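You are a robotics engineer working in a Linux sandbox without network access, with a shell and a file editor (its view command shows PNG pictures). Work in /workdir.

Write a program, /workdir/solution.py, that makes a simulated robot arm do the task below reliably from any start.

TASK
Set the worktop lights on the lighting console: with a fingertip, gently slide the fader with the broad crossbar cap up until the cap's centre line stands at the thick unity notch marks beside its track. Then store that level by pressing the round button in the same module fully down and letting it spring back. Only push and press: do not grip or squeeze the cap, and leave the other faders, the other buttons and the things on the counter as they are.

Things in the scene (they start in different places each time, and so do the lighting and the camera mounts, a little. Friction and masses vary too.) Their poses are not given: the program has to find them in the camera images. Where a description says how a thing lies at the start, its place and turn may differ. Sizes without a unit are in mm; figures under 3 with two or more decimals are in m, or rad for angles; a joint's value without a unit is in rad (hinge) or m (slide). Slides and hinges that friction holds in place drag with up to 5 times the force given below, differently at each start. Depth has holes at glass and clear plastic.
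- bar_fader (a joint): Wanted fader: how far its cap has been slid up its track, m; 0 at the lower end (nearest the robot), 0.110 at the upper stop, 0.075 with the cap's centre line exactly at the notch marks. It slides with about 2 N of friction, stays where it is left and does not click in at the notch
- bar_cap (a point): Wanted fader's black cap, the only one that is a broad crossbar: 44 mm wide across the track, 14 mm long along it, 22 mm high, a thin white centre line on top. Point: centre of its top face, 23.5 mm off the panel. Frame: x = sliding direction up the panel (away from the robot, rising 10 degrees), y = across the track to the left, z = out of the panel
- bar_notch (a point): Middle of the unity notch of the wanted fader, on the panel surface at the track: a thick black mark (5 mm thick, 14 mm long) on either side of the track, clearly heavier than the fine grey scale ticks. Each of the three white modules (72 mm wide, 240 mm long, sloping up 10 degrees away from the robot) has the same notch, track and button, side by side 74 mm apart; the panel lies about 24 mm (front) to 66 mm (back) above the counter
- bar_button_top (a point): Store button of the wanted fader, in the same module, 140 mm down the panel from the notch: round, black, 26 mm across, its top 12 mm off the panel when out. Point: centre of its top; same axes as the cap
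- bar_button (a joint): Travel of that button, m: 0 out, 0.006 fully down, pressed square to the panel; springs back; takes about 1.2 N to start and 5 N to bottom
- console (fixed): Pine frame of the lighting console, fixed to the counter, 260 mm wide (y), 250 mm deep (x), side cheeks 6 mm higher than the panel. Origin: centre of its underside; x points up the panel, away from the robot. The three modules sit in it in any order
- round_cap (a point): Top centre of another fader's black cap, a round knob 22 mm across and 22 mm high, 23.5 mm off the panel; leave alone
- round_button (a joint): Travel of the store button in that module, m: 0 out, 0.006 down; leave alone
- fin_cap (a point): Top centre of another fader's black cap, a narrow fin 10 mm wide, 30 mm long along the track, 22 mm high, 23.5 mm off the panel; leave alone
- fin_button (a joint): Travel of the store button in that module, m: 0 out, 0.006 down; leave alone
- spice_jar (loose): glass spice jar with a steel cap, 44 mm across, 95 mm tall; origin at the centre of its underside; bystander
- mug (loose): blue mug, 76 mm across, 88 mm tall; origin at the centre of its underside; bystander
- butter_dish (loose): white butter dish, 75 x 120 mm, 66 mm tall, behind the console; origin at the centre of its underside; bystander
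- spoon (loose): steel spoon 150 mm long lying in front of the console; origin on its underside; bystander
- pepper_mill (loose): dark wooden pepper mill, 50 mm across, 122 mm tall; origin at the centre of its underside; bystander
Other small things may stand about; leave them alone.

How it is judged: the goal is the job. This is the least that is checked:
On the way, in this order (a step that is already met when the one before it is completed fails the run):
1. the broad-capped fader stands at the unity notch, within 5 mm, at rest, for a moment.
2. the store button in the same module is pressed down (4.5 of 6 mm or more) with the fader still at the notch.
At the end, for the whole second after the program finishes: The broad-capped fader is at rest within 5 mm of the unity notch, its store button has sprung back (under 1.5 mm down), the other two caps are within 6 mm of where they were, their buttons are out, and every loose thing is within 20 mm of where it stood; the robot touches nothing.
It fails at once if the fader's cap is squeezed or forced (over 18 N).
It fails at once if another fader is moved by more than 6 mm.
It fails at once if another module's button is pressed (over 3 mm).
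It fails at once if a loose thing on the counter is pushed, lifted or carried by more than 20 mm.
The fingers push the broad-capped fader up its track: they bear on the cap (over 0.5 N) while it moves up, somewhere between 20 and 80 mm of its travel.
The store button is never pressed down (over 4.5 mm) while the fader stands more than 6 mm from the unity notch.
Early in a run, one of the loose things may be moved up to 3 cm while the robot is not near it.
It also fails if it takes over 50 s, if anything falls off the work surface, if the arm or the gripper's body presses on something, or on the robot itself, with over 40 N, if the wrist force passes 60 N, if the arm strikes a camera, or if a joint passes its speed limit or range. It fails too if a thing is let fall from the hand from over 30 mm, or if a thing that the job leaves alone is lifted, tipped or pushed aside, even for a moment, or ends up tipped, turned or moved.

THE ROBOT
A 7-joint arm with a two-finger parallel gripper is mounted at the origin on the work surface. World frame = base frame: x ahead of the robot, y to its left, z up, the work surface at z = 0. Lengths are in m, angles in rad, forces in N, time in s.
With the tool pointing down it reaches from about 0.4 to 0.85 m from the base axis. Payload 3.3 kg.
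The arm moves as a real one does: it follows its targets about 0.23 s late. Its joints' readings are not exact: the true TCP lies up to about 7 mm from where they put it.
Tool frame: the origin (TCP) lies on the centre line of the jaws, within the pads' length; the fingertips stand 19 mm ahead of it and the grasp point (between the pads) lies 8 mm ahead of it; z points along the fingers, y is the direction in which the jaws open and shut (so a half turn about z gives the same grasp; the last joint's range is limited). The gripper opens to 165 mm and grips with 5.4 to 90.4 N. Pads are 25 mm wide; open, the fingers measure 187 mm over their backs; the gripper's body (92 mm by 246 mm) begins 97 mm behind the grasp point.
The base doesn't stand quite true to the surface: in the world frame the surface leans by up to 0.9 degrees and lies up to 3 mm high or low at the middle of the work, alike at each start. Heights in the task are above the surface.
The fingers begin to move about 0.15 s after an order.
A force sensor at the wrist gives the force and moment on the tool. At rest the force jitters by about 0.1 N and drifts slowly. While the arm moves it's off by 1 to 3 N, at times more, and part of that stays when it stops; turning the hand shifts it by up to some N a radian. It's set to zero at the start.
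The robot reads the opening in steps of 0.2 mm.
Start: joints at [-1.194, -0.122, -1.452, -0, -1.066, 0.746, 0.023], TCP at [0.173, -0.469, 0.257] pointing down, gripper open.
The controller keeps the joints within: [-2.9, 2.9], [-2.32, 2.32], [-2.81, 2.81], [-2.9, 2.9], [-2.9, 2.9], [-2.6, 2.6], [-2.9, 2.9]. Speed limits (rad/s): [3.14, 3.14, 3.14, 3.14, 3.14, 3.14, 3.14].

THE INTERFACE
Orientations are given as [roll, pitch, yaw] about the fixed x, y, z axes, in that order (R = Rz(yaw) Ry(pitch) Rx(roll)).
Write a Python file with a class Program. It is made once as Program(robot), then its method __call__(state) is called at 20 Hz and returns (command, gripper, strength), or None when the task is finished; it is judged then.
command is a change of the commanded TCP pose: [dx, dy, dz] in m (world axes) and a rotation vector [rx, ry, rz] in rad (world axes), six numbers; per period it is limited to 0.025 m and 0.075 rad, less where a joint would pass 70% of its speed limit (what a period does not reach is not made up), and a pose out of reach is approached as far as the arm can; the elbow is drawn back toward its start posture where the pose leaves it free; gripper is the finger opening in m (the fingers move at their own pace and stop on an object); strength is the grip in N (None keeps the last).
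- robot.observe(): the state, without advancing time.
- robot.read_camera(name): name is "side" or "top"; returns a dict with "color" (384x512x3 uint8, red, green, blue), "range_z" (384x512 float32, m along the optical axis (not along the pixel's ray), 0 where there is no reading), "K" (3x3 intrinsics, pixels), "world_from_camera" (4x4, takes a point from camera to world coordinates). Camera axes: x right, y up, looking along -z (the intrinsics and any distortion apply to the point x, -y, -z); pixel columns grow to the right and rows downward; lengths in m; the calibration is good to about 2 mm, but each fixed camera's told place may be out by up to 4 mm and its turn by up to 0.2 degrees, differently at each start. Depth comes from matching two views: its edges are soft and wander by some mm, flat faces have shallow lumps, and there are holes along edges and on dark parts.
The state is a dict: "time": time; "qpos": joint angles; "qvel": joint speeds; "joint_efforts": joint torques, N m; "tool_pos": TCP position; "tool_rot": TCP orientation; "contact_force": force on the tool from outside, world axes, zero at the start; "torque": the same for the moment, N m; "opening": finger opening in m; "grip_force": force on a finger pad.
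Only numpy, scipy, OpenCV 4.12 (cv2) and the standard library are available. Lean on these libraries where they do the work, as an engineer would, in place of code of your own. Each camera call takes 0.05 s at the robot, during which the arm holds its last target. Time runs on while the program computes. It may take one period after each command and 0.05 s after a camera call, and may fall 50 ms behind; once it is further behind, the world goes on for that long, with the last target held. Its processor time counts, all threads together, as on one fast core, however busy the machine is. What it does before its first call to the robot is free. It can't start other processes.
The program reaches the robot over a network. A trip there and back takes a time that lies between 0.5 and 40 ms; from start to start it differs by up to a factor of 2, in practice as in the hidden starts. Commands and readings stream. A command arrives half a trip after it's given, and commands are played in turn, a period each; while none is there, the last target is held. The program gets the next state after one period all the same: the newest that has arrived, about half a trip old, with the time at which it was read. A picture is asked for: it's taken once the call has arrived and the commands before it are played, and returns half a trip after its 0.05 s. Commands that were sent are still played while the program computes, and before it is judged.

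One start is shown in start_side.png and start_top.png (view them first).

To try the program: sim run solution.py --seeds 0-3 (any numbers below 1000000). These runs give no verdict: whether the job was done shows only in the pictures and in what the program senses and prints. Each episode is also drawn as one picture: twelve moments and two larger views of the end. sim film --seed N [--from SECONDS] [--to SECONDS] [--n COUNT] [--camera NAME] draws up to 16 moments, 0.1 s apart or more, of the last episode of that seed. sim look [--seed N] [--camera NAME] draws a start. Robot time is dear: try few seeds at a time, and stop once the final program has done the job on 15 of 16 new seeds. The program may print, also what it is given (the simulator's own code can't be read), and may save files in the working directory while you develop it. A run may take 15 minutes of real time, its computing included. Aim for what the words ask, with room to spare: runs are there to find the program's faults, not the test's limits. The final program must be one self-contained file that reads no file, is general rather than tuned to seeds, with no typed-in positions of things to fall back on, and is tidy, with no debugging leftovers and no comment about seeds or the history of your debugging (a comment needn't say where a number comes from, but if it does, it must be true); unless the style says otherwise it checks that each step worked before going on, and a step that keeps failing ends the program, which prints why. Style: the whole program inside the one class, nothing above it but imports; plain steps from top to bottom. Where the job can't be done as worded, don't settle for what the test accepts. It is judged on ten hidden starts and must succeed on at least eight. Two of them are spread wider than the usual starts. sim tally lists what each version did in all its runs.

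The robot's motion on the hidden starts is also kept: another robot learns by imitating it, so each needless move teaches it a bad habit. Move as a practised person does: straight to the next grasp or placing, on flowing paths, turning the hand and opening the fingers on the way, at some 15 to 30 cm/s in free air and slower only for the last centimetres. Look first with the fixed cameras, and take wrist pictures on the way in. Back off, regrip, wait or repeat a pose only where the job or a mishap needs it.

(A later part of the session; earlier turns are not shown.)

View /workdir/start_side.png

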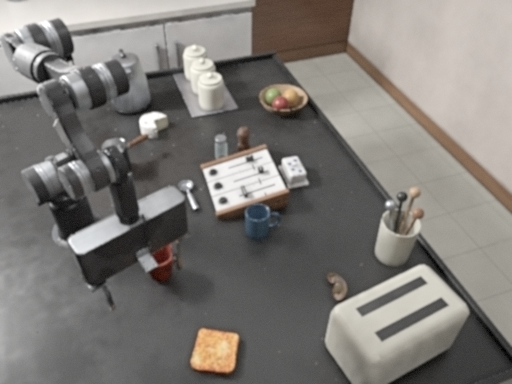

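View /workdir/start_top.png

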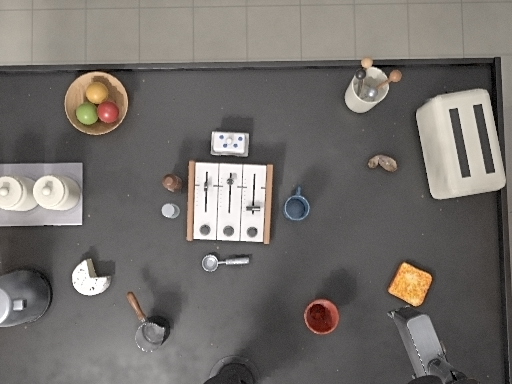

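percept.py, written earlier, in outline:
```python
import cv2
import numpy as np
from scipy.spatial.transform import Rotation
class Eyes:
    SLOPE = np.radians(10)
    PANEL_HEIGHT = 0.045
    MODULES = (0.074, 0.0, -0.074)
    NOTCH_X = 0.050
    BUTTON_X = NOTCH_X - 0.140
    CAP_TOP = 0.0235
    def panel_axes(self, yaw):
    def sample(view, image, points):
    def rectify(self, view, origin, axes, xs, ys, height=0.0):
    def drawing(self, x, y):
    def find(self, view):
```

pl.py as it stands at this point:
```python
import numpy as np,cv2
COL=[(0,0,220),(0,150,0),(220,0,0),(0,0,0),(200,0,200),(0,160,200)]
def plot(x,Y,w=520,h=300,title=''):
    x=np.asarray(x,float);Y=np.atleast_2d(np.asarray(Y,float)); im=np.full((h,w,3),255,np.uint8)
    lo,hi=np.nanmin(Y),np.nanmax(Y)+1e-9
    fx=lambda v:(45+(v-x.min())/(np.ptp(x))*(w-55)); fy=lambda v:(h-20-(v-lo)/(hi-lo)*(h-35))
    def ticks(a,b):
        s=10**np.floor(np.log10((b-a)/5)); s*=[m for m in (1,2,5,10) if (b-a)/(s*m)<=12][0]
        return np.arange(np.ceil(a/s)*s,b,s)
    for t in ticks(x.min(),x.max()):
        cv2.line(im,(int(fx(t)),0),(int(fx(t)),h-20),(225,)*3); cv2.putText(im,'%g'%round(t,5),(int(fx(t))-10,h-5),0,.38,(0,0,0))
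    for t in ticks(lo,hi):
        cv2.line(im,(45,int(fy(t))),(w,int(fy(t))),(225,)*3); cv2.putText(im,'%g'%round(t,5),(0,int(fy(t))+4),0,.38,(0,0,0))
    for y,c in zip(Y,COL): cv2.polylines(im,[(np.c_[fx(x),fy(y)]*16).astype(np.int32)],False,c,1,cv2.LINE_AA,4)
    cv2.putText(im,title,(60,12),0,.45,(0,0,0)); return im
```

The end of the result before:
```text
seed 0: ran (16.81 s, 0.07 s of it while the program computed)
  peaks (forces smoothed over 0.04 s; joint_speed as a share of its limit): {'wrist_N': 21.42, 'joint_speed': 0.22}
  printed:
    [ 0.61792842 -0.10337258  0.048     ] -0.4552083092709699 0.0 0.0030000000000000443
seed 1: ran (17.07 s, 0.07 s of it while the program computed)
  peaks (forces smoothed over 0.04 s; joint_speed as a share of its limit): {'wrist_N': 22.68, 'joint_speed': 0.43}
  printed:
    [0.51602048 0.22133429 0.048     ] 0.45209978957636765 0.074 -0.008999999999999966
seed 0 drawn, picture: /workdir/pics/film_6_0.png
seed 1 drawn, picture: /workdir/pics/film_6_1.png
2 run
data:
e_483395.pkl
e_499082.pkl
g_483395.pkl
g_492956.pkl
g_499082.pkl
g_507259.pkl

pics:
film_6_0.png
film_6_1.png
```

View /workdir/pics/film_6_0.png

```bash
cd /workdir; cat > v4.py <<'E'
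import pickle,glob,numpy as np,cv2,time
from percept import Eyes
from pl import plot
e=Eyes(); rows=[];ims=[]
for f in sorted(glob.glob('data/e_*.pkl')):
    d=pickle.load(open(f,'rb')); o,A=d['o'],d['A']
    t=np.array([l[0]['time'] for l in d['log']]); P=(np.array([l[0]['tool_pos'] for l in d['log']])-o)@A*1e3-[0,0,19]
    C=(np.array([l[1] for l in d['log']])-o)@A*1e3-[0,0,19]; F=np.array([l[0]['contact_force'] for l in d['log']])@A
    ph=np.array([l[2] for l in d['log']]); op=np.array([l[0]['opening'] for l in d['log']])
    print('closed at',t[op<0.001][:1],op[-1])
    rows.append(np.hstack([plot(t,F.T,1000,400,'F'),plot(t[ph!='go'],(P-C)[ph!='go'].T,1000,400,'P-C')]))
    for i in np.where((ph=='push')|(ph=='press'))[0]:
        if 'v' in f: continue
        print(ph[i],round(t[i],3),C[i].round(1),P[i].round(1),F[i].round(2))
    row=[]
    for n,st,c in d['pics'][2:]:
        K=c['K'];p=np.linalg.inv(c['world_from_camera'])@np.r_[o+[0,0,.03],1]; u0=int(K[0,2]+K[0,0]*p[0]/-p[2]); v0=int(K[1,2]-K[1,1]*p[1]/-p[2])
        row.append(cv2.resize(c['color'][v0-60:v0+60,u0-60:u0+60,::-1],None,fx=4,fy=4,interpolation=cv2.INTER_CUBIC))
    row.append(row[0]*0); ims+= [np.hstack(row[0::2]),np.hstack(row[1::2])]
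cv2.imwrite('a.png',np.vstack(rows));cv2.imwrite('b.png',np.vstack(ims))
E
python3 v4.py
```

View /workdir/a.png

View /workdir/b.png

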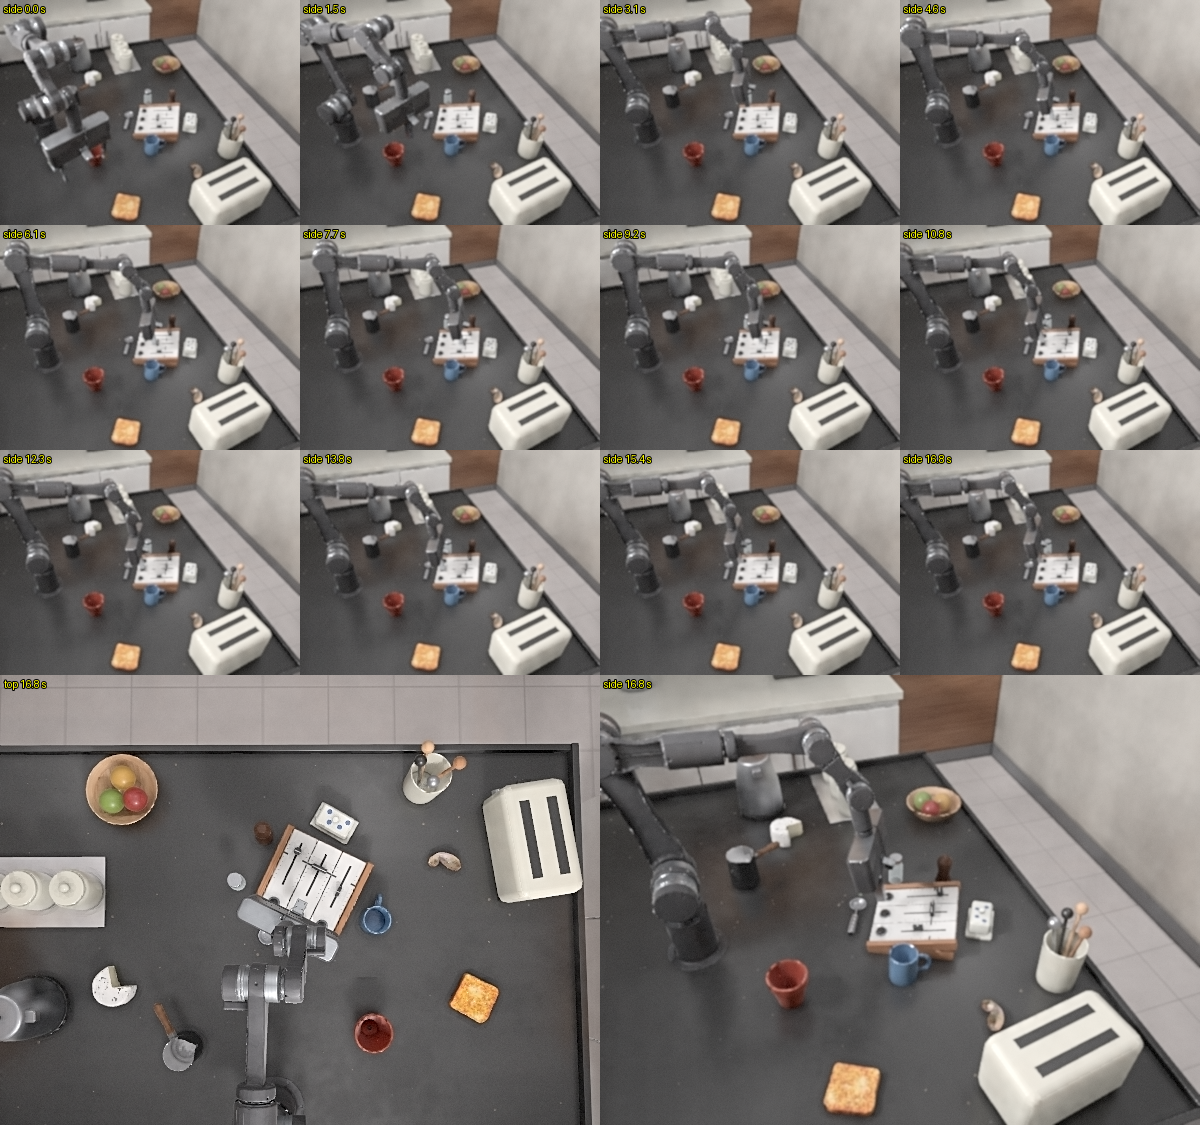

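```text
closed at [1.1583] 0.000372
push 5.108 [-44.5  74.   12. ] [-44.1  73.2  14.7] [1.11 1.82 0.24]
push 5.308 [-43.2  74.   12. ] [-44.1  73.   14.6] [1.02 2.06 0.24]
push 5.358 [-42.  74.  12.] [-44.1  73.   14.6] [1.09 2.07 0.22]
push 5.408 [-40.7  74.   12. ] [-44.1  73.   14.6] [0.85 1.9  0.23]
push 5.458 [-39.5  74.   12. ] [-44.1  73.   14.4] [1.04 1.94 0.37]
push 5.508 [-38.2  74.   12. ] [-44.1  72.9  13.8] [1.1  1.92 0.46]
push 5.558 [-37.  74.  12.] [-44.2  72.9  13.1] [ 1.31  1.54 -0.02]
push 5.608 [-35.7  74.   12. ] [-43.8  72.8  12.7] [ 0.59  2.24 -0.31]
push 5.658 [-34.5  74.   12. ] [-42.8  72.8  12.8] [ 0.87  1.81 -0.21]
push 5.708 [-33.2  74.   12. ] [-41.3  72.8  13. ] [ 0.31  2.   -0.8 ]
push 5.758 [-32.  74.  12.] [-39.8  72.8  13.4] [ 0.78  2.46 -0.16]
push 5.808 [-30.7  74.   12. ] [-38.3  72.8  13.7] [ 0.52  1.96 -0.08]
push 5.858 [-29.5  74.   12. ] [-36.8  72.8  13.9] [1.02 1.75 0.12]
push 5.908 [-28.2  74.   12. ] [-35.5  72.8  14.1] [ 0.62  2.72 -0.31]
push 5.958 [-27.  74.  12.] [-34.1  72.8  14.2] [ 0.38  2.14 -0.29]
push 6.008 [-25.7  74.   12. ] [-32.8  72.7  14.3] [0.75 2.07 0.34]
push 6.058 [-24.5  74.   12. ] [-31.5  72.7  14.4] [1.04 1.45 0.6 ]
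push 6.108 [-23.2  74.   12. ] [-30.2  72.7  14.4] [1.13 2.58 0.05]
push 6.158 [-22.  74.  12.] [-28.9  72.7  14.5] [ 1.42  1.89 -0.36]
push 6.208 [-20.7  74.   12. ] [-27.7  72.7  14.5] [0.94 2.28 0.38]
push 6.258 [-19.5  74.   12. ] [-26.4  72.8  14.5] [1.26 2.33 0.45]
push 6.308 [-18.2  74.   12. ] [-25.2  72.9  14.5] [ 0.94  1.9  -0.18]
push 6.358 [-17.  74.  12.] [-24.   72.9  14.5] [ 1.95  2.38 -0.08]
push 6.408 [-15.7  74.   12. ] [-24.   72.9  14.4] [-1.96  2.29  3.3 ]
push 6.458 [-14.5  74.   12. ] [-23.9  72.9  14.4] [-4.49  2.33  5.47]
push 6.508 [-13.2  74.   12. ] [-23.4  72.9  14.4] [-4.37  1.89  5.32]
push 6.558 [-12.  74.  12.] [-22.3  72.9  14.4] [-4.3   2.48  5.53]
push 6.608 [-10.7  74.   12. ] [-21.1  72.9  14.4] [-4.52  2.36  4.8 ]
push 6.658 [-9.5 74.  12. ] [-19.9  72.9  14.4] [-4.74  1.95  5.16]
push 6.708 [-8.2 74.  12. ] [-18.6  72.9  14.4] [-5.35  1.62  6.29]
push 6.758 [-7. 74. 12.] [-17.4  72.9  14.4] [-4.18  2.08  5.54]
push 6.808 [-5.7 74.  12. ] [-16.1  72.9  14.4] [-4.43  2.55  4.38]
push 6.858 [-4.5 74.  12. ] [-14.9  72.9  14.4] [-3.93  2.82  4.94]
push 6.908 [-3.2 74.  12. ] [-13.6  72.9  14.4] [-4.83  2.37  4.95]
push 6.958 [-2. 74. 12.] [-12.4  72.9  14.4] [-4.82  3.09  5.46]
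push 7.008 [-0.7 74.  12. ] [-11.1  73.   14.4] [-4.68  2.24  5.1 ]
push 7.058 [ 0.5 74.  12. ] [-9.9 73.  14.4] [-4.36  2.11  4.82]
push 7.108 [ 1.8 74.  12. ] [-8.7 73.  14.4] [-4.15  3.1   5.48]
push 7.158 [ 3. 74. 12.] [-7.4 73.  14.4] [-4.31  3.19  5.05]
push 7.208 [ 4.3 74.  12. ] [-6.1 73.  14.4] [-4.76  2.3   4.77]
push 7.258 [ 5.5 74.  12. ] [-4.9 73.  14.4] [-4.67  1.96  5.02]
push 7.308 [ 6.8 74.  12. ] [-3.6 73.  14.4] [-4.82  2.04  5.4 ]
push 7.358 [ 8. 74. 12.] [-2.4 73.  14.4] [-5.11  2.55  5.72]
push 7.408 [ 9.3 74.  12. ] [-1.2 73.  14.4] [-4.77  1.82  5.39]
push 7.458 [10.5 74.  12. ] [ 0.1 73.  14.4] [-4.05  2.03  5.79]
push 7.508 [11.8 74.  12. ] [ 1.3 73.  14.4] [-4.7   1.89  5.59]
push 7.558 [13. 74. 12.] [ 2.6 73.  14.4] [-4.78  2.2   4.97]
push 7.608 [14.3 74.  12. ] [ 3.9 73.  14.4] [-4.58  2.35  4.75]
push 7.658 [15.5 74.  12. ] [ 5.1 73.  14.4] [-5.05  2.01  5.64]
push 7.708 [16.8 74.  12. ] [ 6.3 73.  14.4] [-4.2   2.14  5.19]
push 7.758 [18. 74. 12.] [ 7.6 73.  14.3] [-4.53  1.4   5.99]
push 7.808 [19.3 74.  12. ] [ 8.8 73.  14.4] [-4.32  2.75  5.71]
push 7.858 [20.5 74.  12. ] [10.1 73.  14.4] [-4.6   2.65  4.86]
push 7.908 [21.8 74.  12. ] [11.3 73.  14.4] [-4.46  2.19  5.49]
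push 7.958 [23. 74. 12.] [12.6 73.  14.3] [-3.78  2.52  5.23]
push 8.008 [24.3 74.  12. ] [13.8 73.  14.4] [-4.48  2.85  5.57]
push 8.058 [25.5 74.  12. ] [15.1 73.  14.3] [-4.47  3.5   5.2 ]
push 8.108 [26.8 74.  12. ] [16.3 73.1 14.4] [-4.24  2.55  5.21]
push 8.158 [28. 74. 12.] [17.6 73.1 14.3] [-3.88  2.07  4.81]
push 8.208 [29.3 74.  12. ] [18.8 73.1 14.4] [-4.23  2.94  4.32]
push 8.258 [29.3 74.  12. ] [20.1 73.1 14.3] [-4.64  2.4   5.02]
push 8.308 [29.3 74.  12. ] [21.3 73.1 14.3] [-4.56  3.07  5.44]
push 8.358 [29.3 74.  12. ] [22.6 73.1 14.3] [-4.59  2.44  4.91]
push 8.408 [29.3 74.  12. ] [23.7 73.1 14.3] [-3.73  2.11  5.15]
push 8.458 [29.3 74.  12. ] [24.6 73.1 14.3] [-4.07  2.42  4.68]
push 8.508 [29.3 74.  12. ] [25.2 73.1 14.4] [-4.12  2.3   4.94]
push 8.558 [29.3 74.  12. ] [25.5 73.1 14.3] [-4.31  2.49  4.84]
push 8.608 [29.3 74.  12. ] [25.8 73.1 14.3] [-4.14  2.64  4.83]
push 8.658 [29.3 74.  12. ] [25.9 73.1 14.3] [-4.44  2.53  4.89]
push 8.708 [29.3 74.  12. ] [26.  73.1 14.3] [-4.35  2.3   4.88]
push 8.758 [29.3 74.  12. ] [26.1 73.1 14.3] [-4.12  2.39  5.  ]
push 8.808 [29.3 74.  12. ] [26.2 73.1 14.3] [-4.09  2.49  4.9 ]
push 8.858 [29.3 74.  12. ] [26.2 73.1 14.3] [-4.42  2.36  4.9 ]
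push 8.908 [29.3 74.  12. ] [26.2 73.1 14.3] [-4.42  2.43  4.76]
push 8.958 [29.3 74.  12. ] [26.3 73.1 14.3] [-4.39  2.55  4.84]
push 9.008 [29.3 74.  12. ] [26.3 73.1 14.3] [-4.42  2.46  4.87]
press 11.308 [-90.  74.  30.] [-89.4  73.1  32.5] [1.1  2.05 0.05]
press 11.508 [-90.   74.   29.5] [-89.6  73.1  32.5] [ 1.11  1.74 -0.03]
press 11.558 [-90.  74.  29.] [-89.6  73.1  32.5] [1.14 1.8  0.04]
press 11.608 [-90.   74.   28.5] [-89.6  73.1  32.5] [0.97 1.95 0.13]
press 11.658 [-90.  74.  28.] [-89.6  73.1  32.5] [1.07 1.69 0.2 ]
press 11.708 [-90.   74.   27.5] [-89.8  73.1  32.3] [ 1.04  1.66 -0.  ]
press 11.758 [-90.  74.  27.] [-90.   73.   32.1] [1.34 1.69 0.17]
press 11.808 [-90.   74.   26.5] [-90.2  73.   31.9] [ 0.88  2.01 -0.05]
press 11.858 [-90.  74.  26.] [-90.3  73.   31.7] [0.85 2.01 0.35]
press 11.908 [-90.   74.   25.5] [-90.2  73.   31.4] [1.06 2.06 0.4 ]
press 11.958 [-90.  74.  25.] [-90.   73.1  31.2] [1.24 1.57 0.43]
press 12.008 [-90.   74.   24.5] [-89.8  73.1  30.7] [1.34 1.13 0.1 ]
press 12.058 [-90.  74.  24.] [-89.7  73.2  30.2] [1.28 1.92 0.2 ]
press 12.108 [-90.   74.   23.5] [-89.7  73.2  29.6] [ 1.05  1.88 -0.31]
press 12.158 [-90.  74.  23.] [-89.7  73.2  28.9] [ 1.23  2.02 -0.05]
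press 12.208 [-90.   74.   22.5] [-89.7  73.2  28.3] [1.2  2.13 0.5 ]
press 12.258 [-90.  74.  22.] [-89.7  73.2  27.7] [1.3  2.47 0.21]
press 12.308 [-90.   74.   21.5] [-89.7  73.3  27.1] [1.22 1.91 0.07]
press 12.358 [-90.  74.  21.] [-89.7  73.3  26.6] [1.17 1.9  0.1 ]
press 12.408 [-90.   74.   20.5] [-89.7  73.3  26. ] [0.81 1.87 0.63]
press 12.458 [-90.  74.  20.] [-89.7  73.3  25.5] [0.97 2.04 0.44]
press 12.508 [-90.   74.   19.5] [-89.7  73.3  25. ] [0.94 2.22 0.9 ]
press 12.558 [-90.  74.  19.] [-89.7  73.3  24.4] [1.3  1.83 0.36]
press 12.608 [-90.   74.   18.5] [-89.7  73.4  23.9] [1.14 2.15 0.36]
press 12.658 [-90.  74.  18.] [-89.7  73.4  23.4] [0.96 1.96 0.6 ]
press 12.708 [-90.   74.   17.5] [-89.7  73.4  22.9] [0.93 1.76 0.93]
press 12.758 [-90.  74.  17.] [-89.7  73.4  22.4] [0.82 2.07 0.8 ]
press 12.808 [-90.   74.   16.5] [-89.7  73.4  21.9] [1.01 2.14 0.2 ]
press 12.858 [-90.  74.  16.] [-89.7  73.4  21.4] [0.95 1.99 0.12]
press 12.908 [-90.   74.   15.5] [-89.7  73.4  20.9] [1.39 1.81 0.11]
press 12.958 [-90.  74.  15.] [-89.7  73.4  20.4] [1.38 2.05 0.51]
press 13.008 [-90.   74.   14.5] [-89.7  73.3  19.9] [0.82 1.54 0.53]
press 13.058 [-90.  74.  14.] [-89.7  73.3  19.4] [0.86 2.05 0.29]
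press 13.108 [-90.   74.   13.5] [-89.7  73.3  18.9] [1.27 2.44 0.44]
press 13.158 [-90.  74.  13.] [-89.7  73.2  18.4] [0.81 2.13 0.39]
press 13.208 [-90.   74.   12.5] [-89.7  73.2  18. ] [0.92 2.22 1.93]
press 13.258 [-90.  74.  12.] [-89.7  73.2  17.6] [0.98 2.59 1.49]
press 13.308 [-90.   74.   11.5] [-89.7  73.2  17.1] [1.09 2.6  1.83]
press 13.358 [-90.  74.  11.] [-89.7  73.2  16.7] [0.67 2.54 2.25]
press 13.408 [-90.   74.   10.5] [-89.7  73.2  16.2] [0.22 2.41 2.27]
press 13.458 [-90.  74.  10.] [-89.7  73.2  15.7] [0.3  2.46 2.94]
press 13.508 [-90.   74.    9.5] [-89.7  73.2  15.2] [0.25 2.95 3.28]
press 13.558 [-90.  74.   9.] [-89.7  73.2  14.7] [0.21 2.81 3.73]
press 13.608 [-90.   74.    8.5] [-89.7  73.2  14.2] [0.12 2.57 3.57]
press 13.658 [-90.  74.   8.] [-89.7  73.2  13.7] [0.32 2.83 3.9 ]
press 13.708 [-90.   74.    7.5] [-89.7  73.2  13.2] [-0.23  3.12  4.  ]
press 13.758 [-90.  74.   7.] [-89.7  73.2  12.7] [0.04 3.11 4.67]
press 13.808 [-90.   74.    6.5] [-89.7  73.2  12.2] [-0.31  2.99  6.37]
press 13.858 [-90.   74.    6.5] [-89.6  73.3  12.1] [-1.28  3.46 10.38]
press 13.908 [-90.   74.    6.5] [-89.6  73.3  12. ] [-2.01  3.23 13.28]
press 13.958 [-90.   74.    6.5] [-89.6  73.3  11.9] [-2.86  3.56 15.89]
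press 14.008 [-90.   74.    6.5] [-89.6  73.3  11.9] [-3.29  3.3  17.75]
press 14.058 [-90.   74.    6.5] [-89.6  73.3  11.9] [-3.61  3.32 18.79]
press 14.108 [-90.   74.    6.5] [-89.6  73.3  11.9] [-3.94  3.27 19.89]
press 14.158 [-90.   74.    6.5] [-89.6  73.3  11.8] [-4.01  3.39 20.54]
press 14.208 [-90.   74.    6.5] [-89.6  73.3  11.8] [-4.25  3.35 20.91]
press 14.258 [-90.   74.    6.5] [-89.6  73.3  11.8] [-4.43  3.15 21.13]
press 14.308 [-90.   74.    6.5] [-89.6  73.3  11.8] [-4.24  3.33 21.34]
press 14.358 [-90.   74.    6.5] [-89.6  73.3  11.8] [-4.56  3.35 21.53]
press 14.408 [-90.   74.    6.5] [-89.6  73.3  11.8] [-4.59  3.39 21.46]
closed at [1.15] 0.000372
push 5.1 [-32.5   0.   12. ] [-31.4  -0.7  14.5] [-1.49 -1.   -0.28]
push 5.292 [-31.2  -0.   12. ] [-31.4  -0.7  14.4] [-1.4  -1.03 -0.03]
push 5.342 [-30.   0.  12.] [-31.4  -0.7  14.4] [-1.31 -1.03 -0.01]
push 5.392 [-28.7   0.   12. ] [-31.4  -0.7  14.4] [-1.59 -0.94  0.  ]
push 5.442 [-27.5  -0.   12. ] [-31.4  -0.7  14.2] [-1.56 -0.97  0.41]
push 5.492 [-26.2   0.   12. ] [-31.4  -0.9  13.6] [-1.21 -1.17  0.48]
push 5.542 [-25.  -0.  12.] [-31.4  -1.2  12.8] [-1.79 -1.03 -0.18]
push 5.592 [-23.8  -0.   12. ] [-30.8  -1.3  12.5] [-2.29 -0.95 -0.05]
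push 5.642 [-22.5   0.   12. ] [-29.6  -1.3  12.6] [-2.04 -1.21 -0.19]
push 5.692 [-21.2  -0.   12. ] [-28.2  -1.3  12.9] [-1.1  -0.76  0.6 ]
push 5.742 [-20.   0.  12.] [-26.6  -1.2  13.3] [-0.71 -1.09  0.46]
push 5.792 [-18.7   0.   12. ] [-25.1  -1.2  13.6] [-0.79 -1.48  0.32]
push 5.842 [-17.5  -0.   12. ] [-23.7  -1.2  13.8] [-0.9  -1.12 -0.54]
push 5.892 [-16.2   0.   12. ] [-22.3  -1.2  14. ] [-1.   -1.66  0.38]
push 5.942 [-15.  -0.  12.] [-21.   -1.2  14.1] [-0.88 -0.67  0.03]
push 5.992 [-13.7   0.   12. ] [-19.7  -1.1  14.2] [-1.06 -0.19  0.01]
push 6.042 [-12.5  -0.   12. ] [-18.5  -1.   14.2] [-0.4  -0.57 -0.  ]
push 6.092 [-11.2  -0.   12. ] [-18.3  -1.   14.2] [-4.16 -0.48  1.97]
push 6.142 [-10.   0.  12.] [-17.5  -1.   14.2] [-4.46 -0.92  2.07]
push 6.192 [-8.7 -0.  12. ] [-16.2  -1.   14.2] [-3.83 -1.45  1.62]
push 6.242 [-7.5  0.  12. ] [-14.7  -1.   14.2] [-4.22 -1.45  1.56]
push 6.292 [-6.2  0.  12. ] [-13.3  -0.9  14.2] [-4.03 -2.12  1.54]
push 6.342 [-5. -0. 12.] [-11.9  -0.9  14.1] [-3.98 -1.56  1.28]
push 6.392 [-3.7  0.  12. ] [-10.5  -1.   14.1] [-3.78 -1.45  0.79]
push 6.442 [-2.5 -0.  12. ] [-9.2 -0.9 14.1] [-4.23 -1.4   0.38]
push 6.492 [-1.2 -0.  12. ] [-7.8 -0.9 14.1] [-4.46 -1.54  0.  ]
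push 6.542 [ 0.  0. 12.] [-6.5 -0.9 14.1] [-4.05 -2.1   0.42]
push 6.592 [ 1.3 -0.  12. ] [-5.2 -0.9 14.1] [-4.07 -1.68 -0.29]
push 6.642 [ 2.5  0.  12. ] [-3.9 -0.9 14.1] [-3.48 -1.55  0.11]
push 6.692 [ 3.8  0.  12. ] [-2.7 -0.9 14.1] [-2.98 -0.95  0.03]
push 6.742 [ 5. -0. 12.] [-1.4 -0.9 14.1] [-3.77 -1.56 -0.18]
push 6.792 [ 6.3  0.  12. ] [-0.1 -0.9 14.1] [-3.81 -1.82 -0.72]
push 6.842 [ 7.5 -0.  12. ] [ 1.1 -0.9 14.1] [-3.42 -1.62 -0.43]
push 6.892 [ 8.8  0.  12. ] [ 2.4 -0.9 14.1] [-3.49 -1.74 -0.16]
push 6.942 [10.  0. 12.] [ 3.6 -0.9 14.1] [-3.88 -1.43 -0.82]
push 6.992 [11.3 -0.  12. ] [ 4.9 -0.9 14.1] [-3.53 -1.59 -1.06]
push 7.042 [12.5  0.  12. ] [ 6.1 -0.9 14.1] [-3.68 -1.87 -1.3 ]
push 7.092 [13.8 -0.  12. ] [ 7.4 -0.8 14.1] [-4.23 -1.53 -1.29]
push 7.142 [15. -0. 12.] [ 8.6 -0.8 14. ] [-3.94 -1.42 -0.97]
push 7.192 [16.3  0.  12. ] [ 9.9 -0.8 14.1] [-3.81 -1.46 -1.44]
push 7.242 [17.5 -0.  12. ] [11.1 -0.8 14. ] [-3.91 -1.26 -2.79]
push 7.292 [18.8  0.  12. ] [12.4 -0.8 14. ] [-4.26 -1.83 -2.47]
push 7.342 [20.  0. 12.] [13.7 -0.8 14.1] [-3.01 -1.71 -2.22]
push 7.392 [21.3 -0.  12. ] [15.1 -0.8 14.2] [-4.   -1.56 -1.12]
push 7.442 [22.5  0.  12. ] [16.4 -0.7 14.3] [-4.51 -1.26 -2.3 ]
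push 7.492 [23.8 -0.  12. ] [17.7 -0.7 14.3] [-3.89 -1.46 -1.62]
push 7.542 [25.  0. 12.] [18.9 -0.7 14.3] [-3.86 -0.99 -2.26]
push 7.592 [26.3 -0.  12. ] [20.2 -0.7 14.3] [-3.84 -1.58 -2.36]
push 7.642 [27.5 -0.  12. ] [21.5 -0.6 14.4] [-3.94 -1.79 -2.34]
push 7.692 [28.8  0.  12. ] [22.7 -0.6 14.4] [-4.23 -1.45 -1.88]
push 7.742 [30.  0. 12.] [24.  -0.6 14.4] [-4.15 -1.37 -2.18]
push 7.792 [30.  0. 12.] [25.2 -0.6 14.4] [-3.92 -1.14 -2.18]
push 7.842 [30.  0. 12.] [26.5 -0.6 14.4] [-3.63 -1.28 -2.16]
push 7.892 [30.  0. 12.] [27.7 -0.6 14.3] [-3.49 -0.96 -2.02]
push 7.942 [30.  0. 12.] [28.8 -0.6 14.4] [-3.82 -1.29 -1.93]
push 7.992 [30.  0. 12.] [29.6 -0.6 14.4] [-3.96 -2.06 -2.19]
push 8.042 [30.  0. 12.] [30.2 -0.6 14.4] [-3.87 -1.37 -2.24]
push 8.092 [30.  0. 12.] [30.5 -0.6 14.4] [-3.76 -1.2  -2.01]
push 8.142 [30.  0. 12.] [30.7 -0.6 14.4] [-3.76 -1.49 -2.01]
push 8.192 [30.  0. 12.] [30.8 -0.6 14.4] [-3.73 -1.15 -1.96]
push 8.242 [30.  0. 12.] [30.9 -0.6 14.4] [-3.72 -1.33 -1.96]
push 8.292 [30.  0. 12.] [31.  -0.6 14.4] [-3.68 -1.27 -2.3 ]
push 8.342 [30.  0. 12.] [31.1 -0.6 14.4] [-3.81 -1.43 -1.84]
push 8.392 [30.  0. 12.] [31.1 -0.6 14.4] [-3.71 -1.57 -2.05]
push 8.442 [30.  0. 12.] [31.1 -0.6 14.4] [-3.93 -1.45 -2.12]
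push 8.492 [30.  0. 12.] [31.2 -0.6 14.4] [-3.65 -1.39 -2.23]
push 8.542 [30.  0. 12.] [31.2 -0.6 14.4] [-3.65 -1.34 -2.14]
press 10.833 [-90.   0.  30.] [-88.7  -0.7  32.3] [-1.3  -1.1  -0.09]
press 11.025 [-90.    0.   29.5] [-88.9  -0.7  32.3] [-1.31 -0.9   0.05]
press 11.075 [-90.  -0.  29.] [-88.9  -0.7  32.3] [-1.42 -0.91 -0.18]
press 11.125 [-90.    0.   28.5] [-88.9  -0.7  32.3] [-1.23 -1.   -0.05]
press 11.175 [-90.   0.  28.] [-89.   -0.7  32.3] [-1.61 -1.06 -0.18]
press 11.225 [-90.   -0.   27.5] [-89.1  -0.8  32.1] [-1.2  -0.81 -0.02]
press 11.275 [-90.   0.  27.] [-89.3  -0.8  32. ] [-1.71 -1.15  0.07]
press 11.325 [-90.    0.   26.5] [-89.3  -0.8  31.8] [-1.66 -1.22 -0.06]
press 11.375 [-90.  -0.  26.] [-89.2  -0.8  31.6] [-1.29 -1.29 -0.25]
press 11.425 [-90.    0.   25.5] [-89.1  -0.7  31.4] [-1.18 -1.24 -0.54]
press 11.475 [-90.  -0.  25.] [-89.1  -0.6  31.2] [-1.4  -1.02 -0.59]
press 11.525 [-90.   -0.   24.5] [-89.   -0.6  30.7] [-1.41 -1.16 -0.37]
press 11.575 [-90.   0.  24.] [-88.9  -0.5  30.2] [-1.29 -0.94  0.06]
press 11.625 [-90.    0.   23.5] [-88.9  -0.4  29.6] [-1.33 -1.26  0.4 ]
press 11.675 [-90.  -0.  23.] [-89.   -0.4  28.9] [-1.15 -1.43  0.24]
press 11.725 [-90.    0.   22.5] [-89.   -0.3  28.3] [-0.97 -1.2   0.38]
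press 11.775 [-90.  -0.  22.] [-89.1  -0.3  27.6] [-1.1  -1.21  0.2 ]
press 11.825 [-90.   -0.   21.5] [-89.1  -0.2  27. ] [-1.51 -1.26  0.24]
press 11.875 [-90.   0.  21.] [-89.1  -0.2  26.4] [-1.47 -1.45 -0.28]
press 11.925 [-90.   -0.   20.5] [-89.1  -0.1  25.9] [-0.9  -1.09  0.02]
press 11.975 [-90.  -0.  20.] [-89.1  -0.1  25.3] [-0.93 -1.11 -0.36]
press 12.025 [-90.    0.   19.5] [-89.1  -0.2  24.8] [-1.2  -1.25 -0.37]
press 12.075 [-90.  -0.  19.] [-89.1  -0.3  24.2] [-1.3  -0.66 -0.24]
press 12.125 [-90.    0.   18.5] [-89.1  -0.4  23.7] [-0.93 -1.01 -0.1 ]
press 12.175 [-90.   0.  18.] [-89.   -0.4  23.2] [-1.17 -0.98 -0.29]
press 12.225 [-90.   -0.   17.5] [-89.   -0.5  22.7] [-1.44 -0.91  0.18]
press 12.275 [-90.   0.  17.] [-89.   -0.5  22.2] [-1.59 -0.7  -0.16]
press 12.325 [-90.    0.   16.5] [-89.   -0.6  21.7] [-1.55 -0.67 -0.01]
press 12.375 [-90.  -0.  16.] [-89.   -0.6  21.2] [-1.66 -0.78 -0.36]
press 12.425 [-90.    0.   15.5] [-88.9  -0.6  20.7] [-1.76 -0.66 -0.11]
press 12.475 [-90.  -0.  15.] [-88.9  -0.7  20.2] [-1.77 -0.8   0.4 ]
press 12.525 [-90.   -0.   14.5] [-88.9  -0.7  19.7] [-1.61 -0.5  -0.04]
press 12.575 [-90.   0.  14.] [-88.9  -0.7  19.2] [-1.4  -0.52  0.03]
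press 12.625 [-90.   -0.   13.5] [-88.9  -0.7  18.7] [-1.35 -0.84  0.07]
press 12.675 [-90.   0.  13.] [-88.9  -0.7  18.2] [-1.4  -1.08 -0.17]
press 12.725 [-90.    0.   12.5] [-88.9  -0.7  17.7] [-1.33 -0.9   0.17]
press 12.775 [-90.  -0.  12.] [-88.9  -0.7  17.2] [-1.51 -0.8  -0.23]
press 12.825 [-90.    0.   11.5] [-88.9  -0.7  16.7] [-1.34 -0.81 -0.08]
press 12.875 [-90.   0.  11.] [-88.9  -0.7  16.2] [-1.54 -0.82  0.1 ]
press 12.925 [-90.   -0.   10.5] [-88.9  -0.7  15.7] [-1.29 -1.13  0.63]
press 12.975 [-90.   0.  10.] [-88.9  -0.7  15.3] [-1.2  -1.06  1.45]
press 13.025 [-90.    0.    9.5] [-88.9  -0.6  14.9] [-1.2  -1.43  1.39]
press 13.075 [-90.  -0.   9.] [-88.9  -0.6  14.4] [-1.35 -0.85  1.64]
press 13.125 [-90.    0.    8.5] [-88.9  -0.6  14. ] [-1.76 -1.1   2.45]
press 13.175 [-90.   0.   8.] [-88.9  -0.7  13.5] [-1.83 -0.99  2.56]
press 13.225 [-90.   -0.    7.5] [-88.9  -0.6  13. ] [-1.96 -1.33  2.68]
press 13.275 [-90.   0.   7.] [-88.9  -0.6  12.5] [-2.34 -1.03  2.45]
press 13.325 [-90.   -0.    6.5] [-88.9  -0.6  12. ] [-1.79 -1.37  3.09]
press 13.375 [-90.  -0.   6.] [-88.9  -0.6  11.5] [-2.24 -0.92  3.38]
press 13.425 [-90.    0.    5.5] [-88.9  -0.6  11. ] [-2.26 -0.81  4.18]
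press 13.475 [-90.  -0.   5.] [-88.9  -0.6  10.5] [-2.73 -1.22  4.37]
press 13.525 [-90.   -0.    4.5] [-88.9  -0.6  10. ] [-2.66 -1.03  4.42]
press 13.575 [-90.   0.   4.] [-88.9  -0.6   9.6] [-2.92 -1.3   8.53]
press 13.625 [-90.   0.   4.] [-88.9  -0.6   9.5] [-3.93 -1.56 11.19]
press 13.675 [-90.   0.   4.] [-88.9  -0.6   9.5] [-4.41 -1.55 13.72]
press 13.725 [-90.   0.   4.] [-88.9  -0.6   9.4] [-5.22 -2.05 15.99]
press 13.775 [-90.   0.   4.] [-88.9  -0.6   9.4] [-5.4  -2.02 17.52]
press 13.825 [-90.   0.   4.] [-88.9  -0.6   9.3] [-5.69 -2.1  18.42]
press 13.875 [-90.   0.   4.] [-88.9  -0.6   9.3] [-5.93 -2.17 18.94]
press 13.925 [-90.   0.   4.] [-88.9  -0.6   9.3] [-5.88 -2.28 19.27]
press 13.975 [-90.   0.   4.] [-88.9  -0.6   9.3] [-6.24 -2.34 19.41]
press 14.025 [-90.   0.   4.] [-88.9  -0.6   9.3] [-6.18 -2.31 19.82]
press 14.075 [-90.   0.   4.] [-88.9  -0.6   9.3] [-6.2  -2.29 20.02]
press 14.125 [-90.   0.   4.] [-88.9  -0.6   9.3] [-6.38 -2.35 20.17]
press 14.175 [-90.   0.   4.] [-88.9  -0.6   9.3] [-6.48 -2.31 20.33]
```

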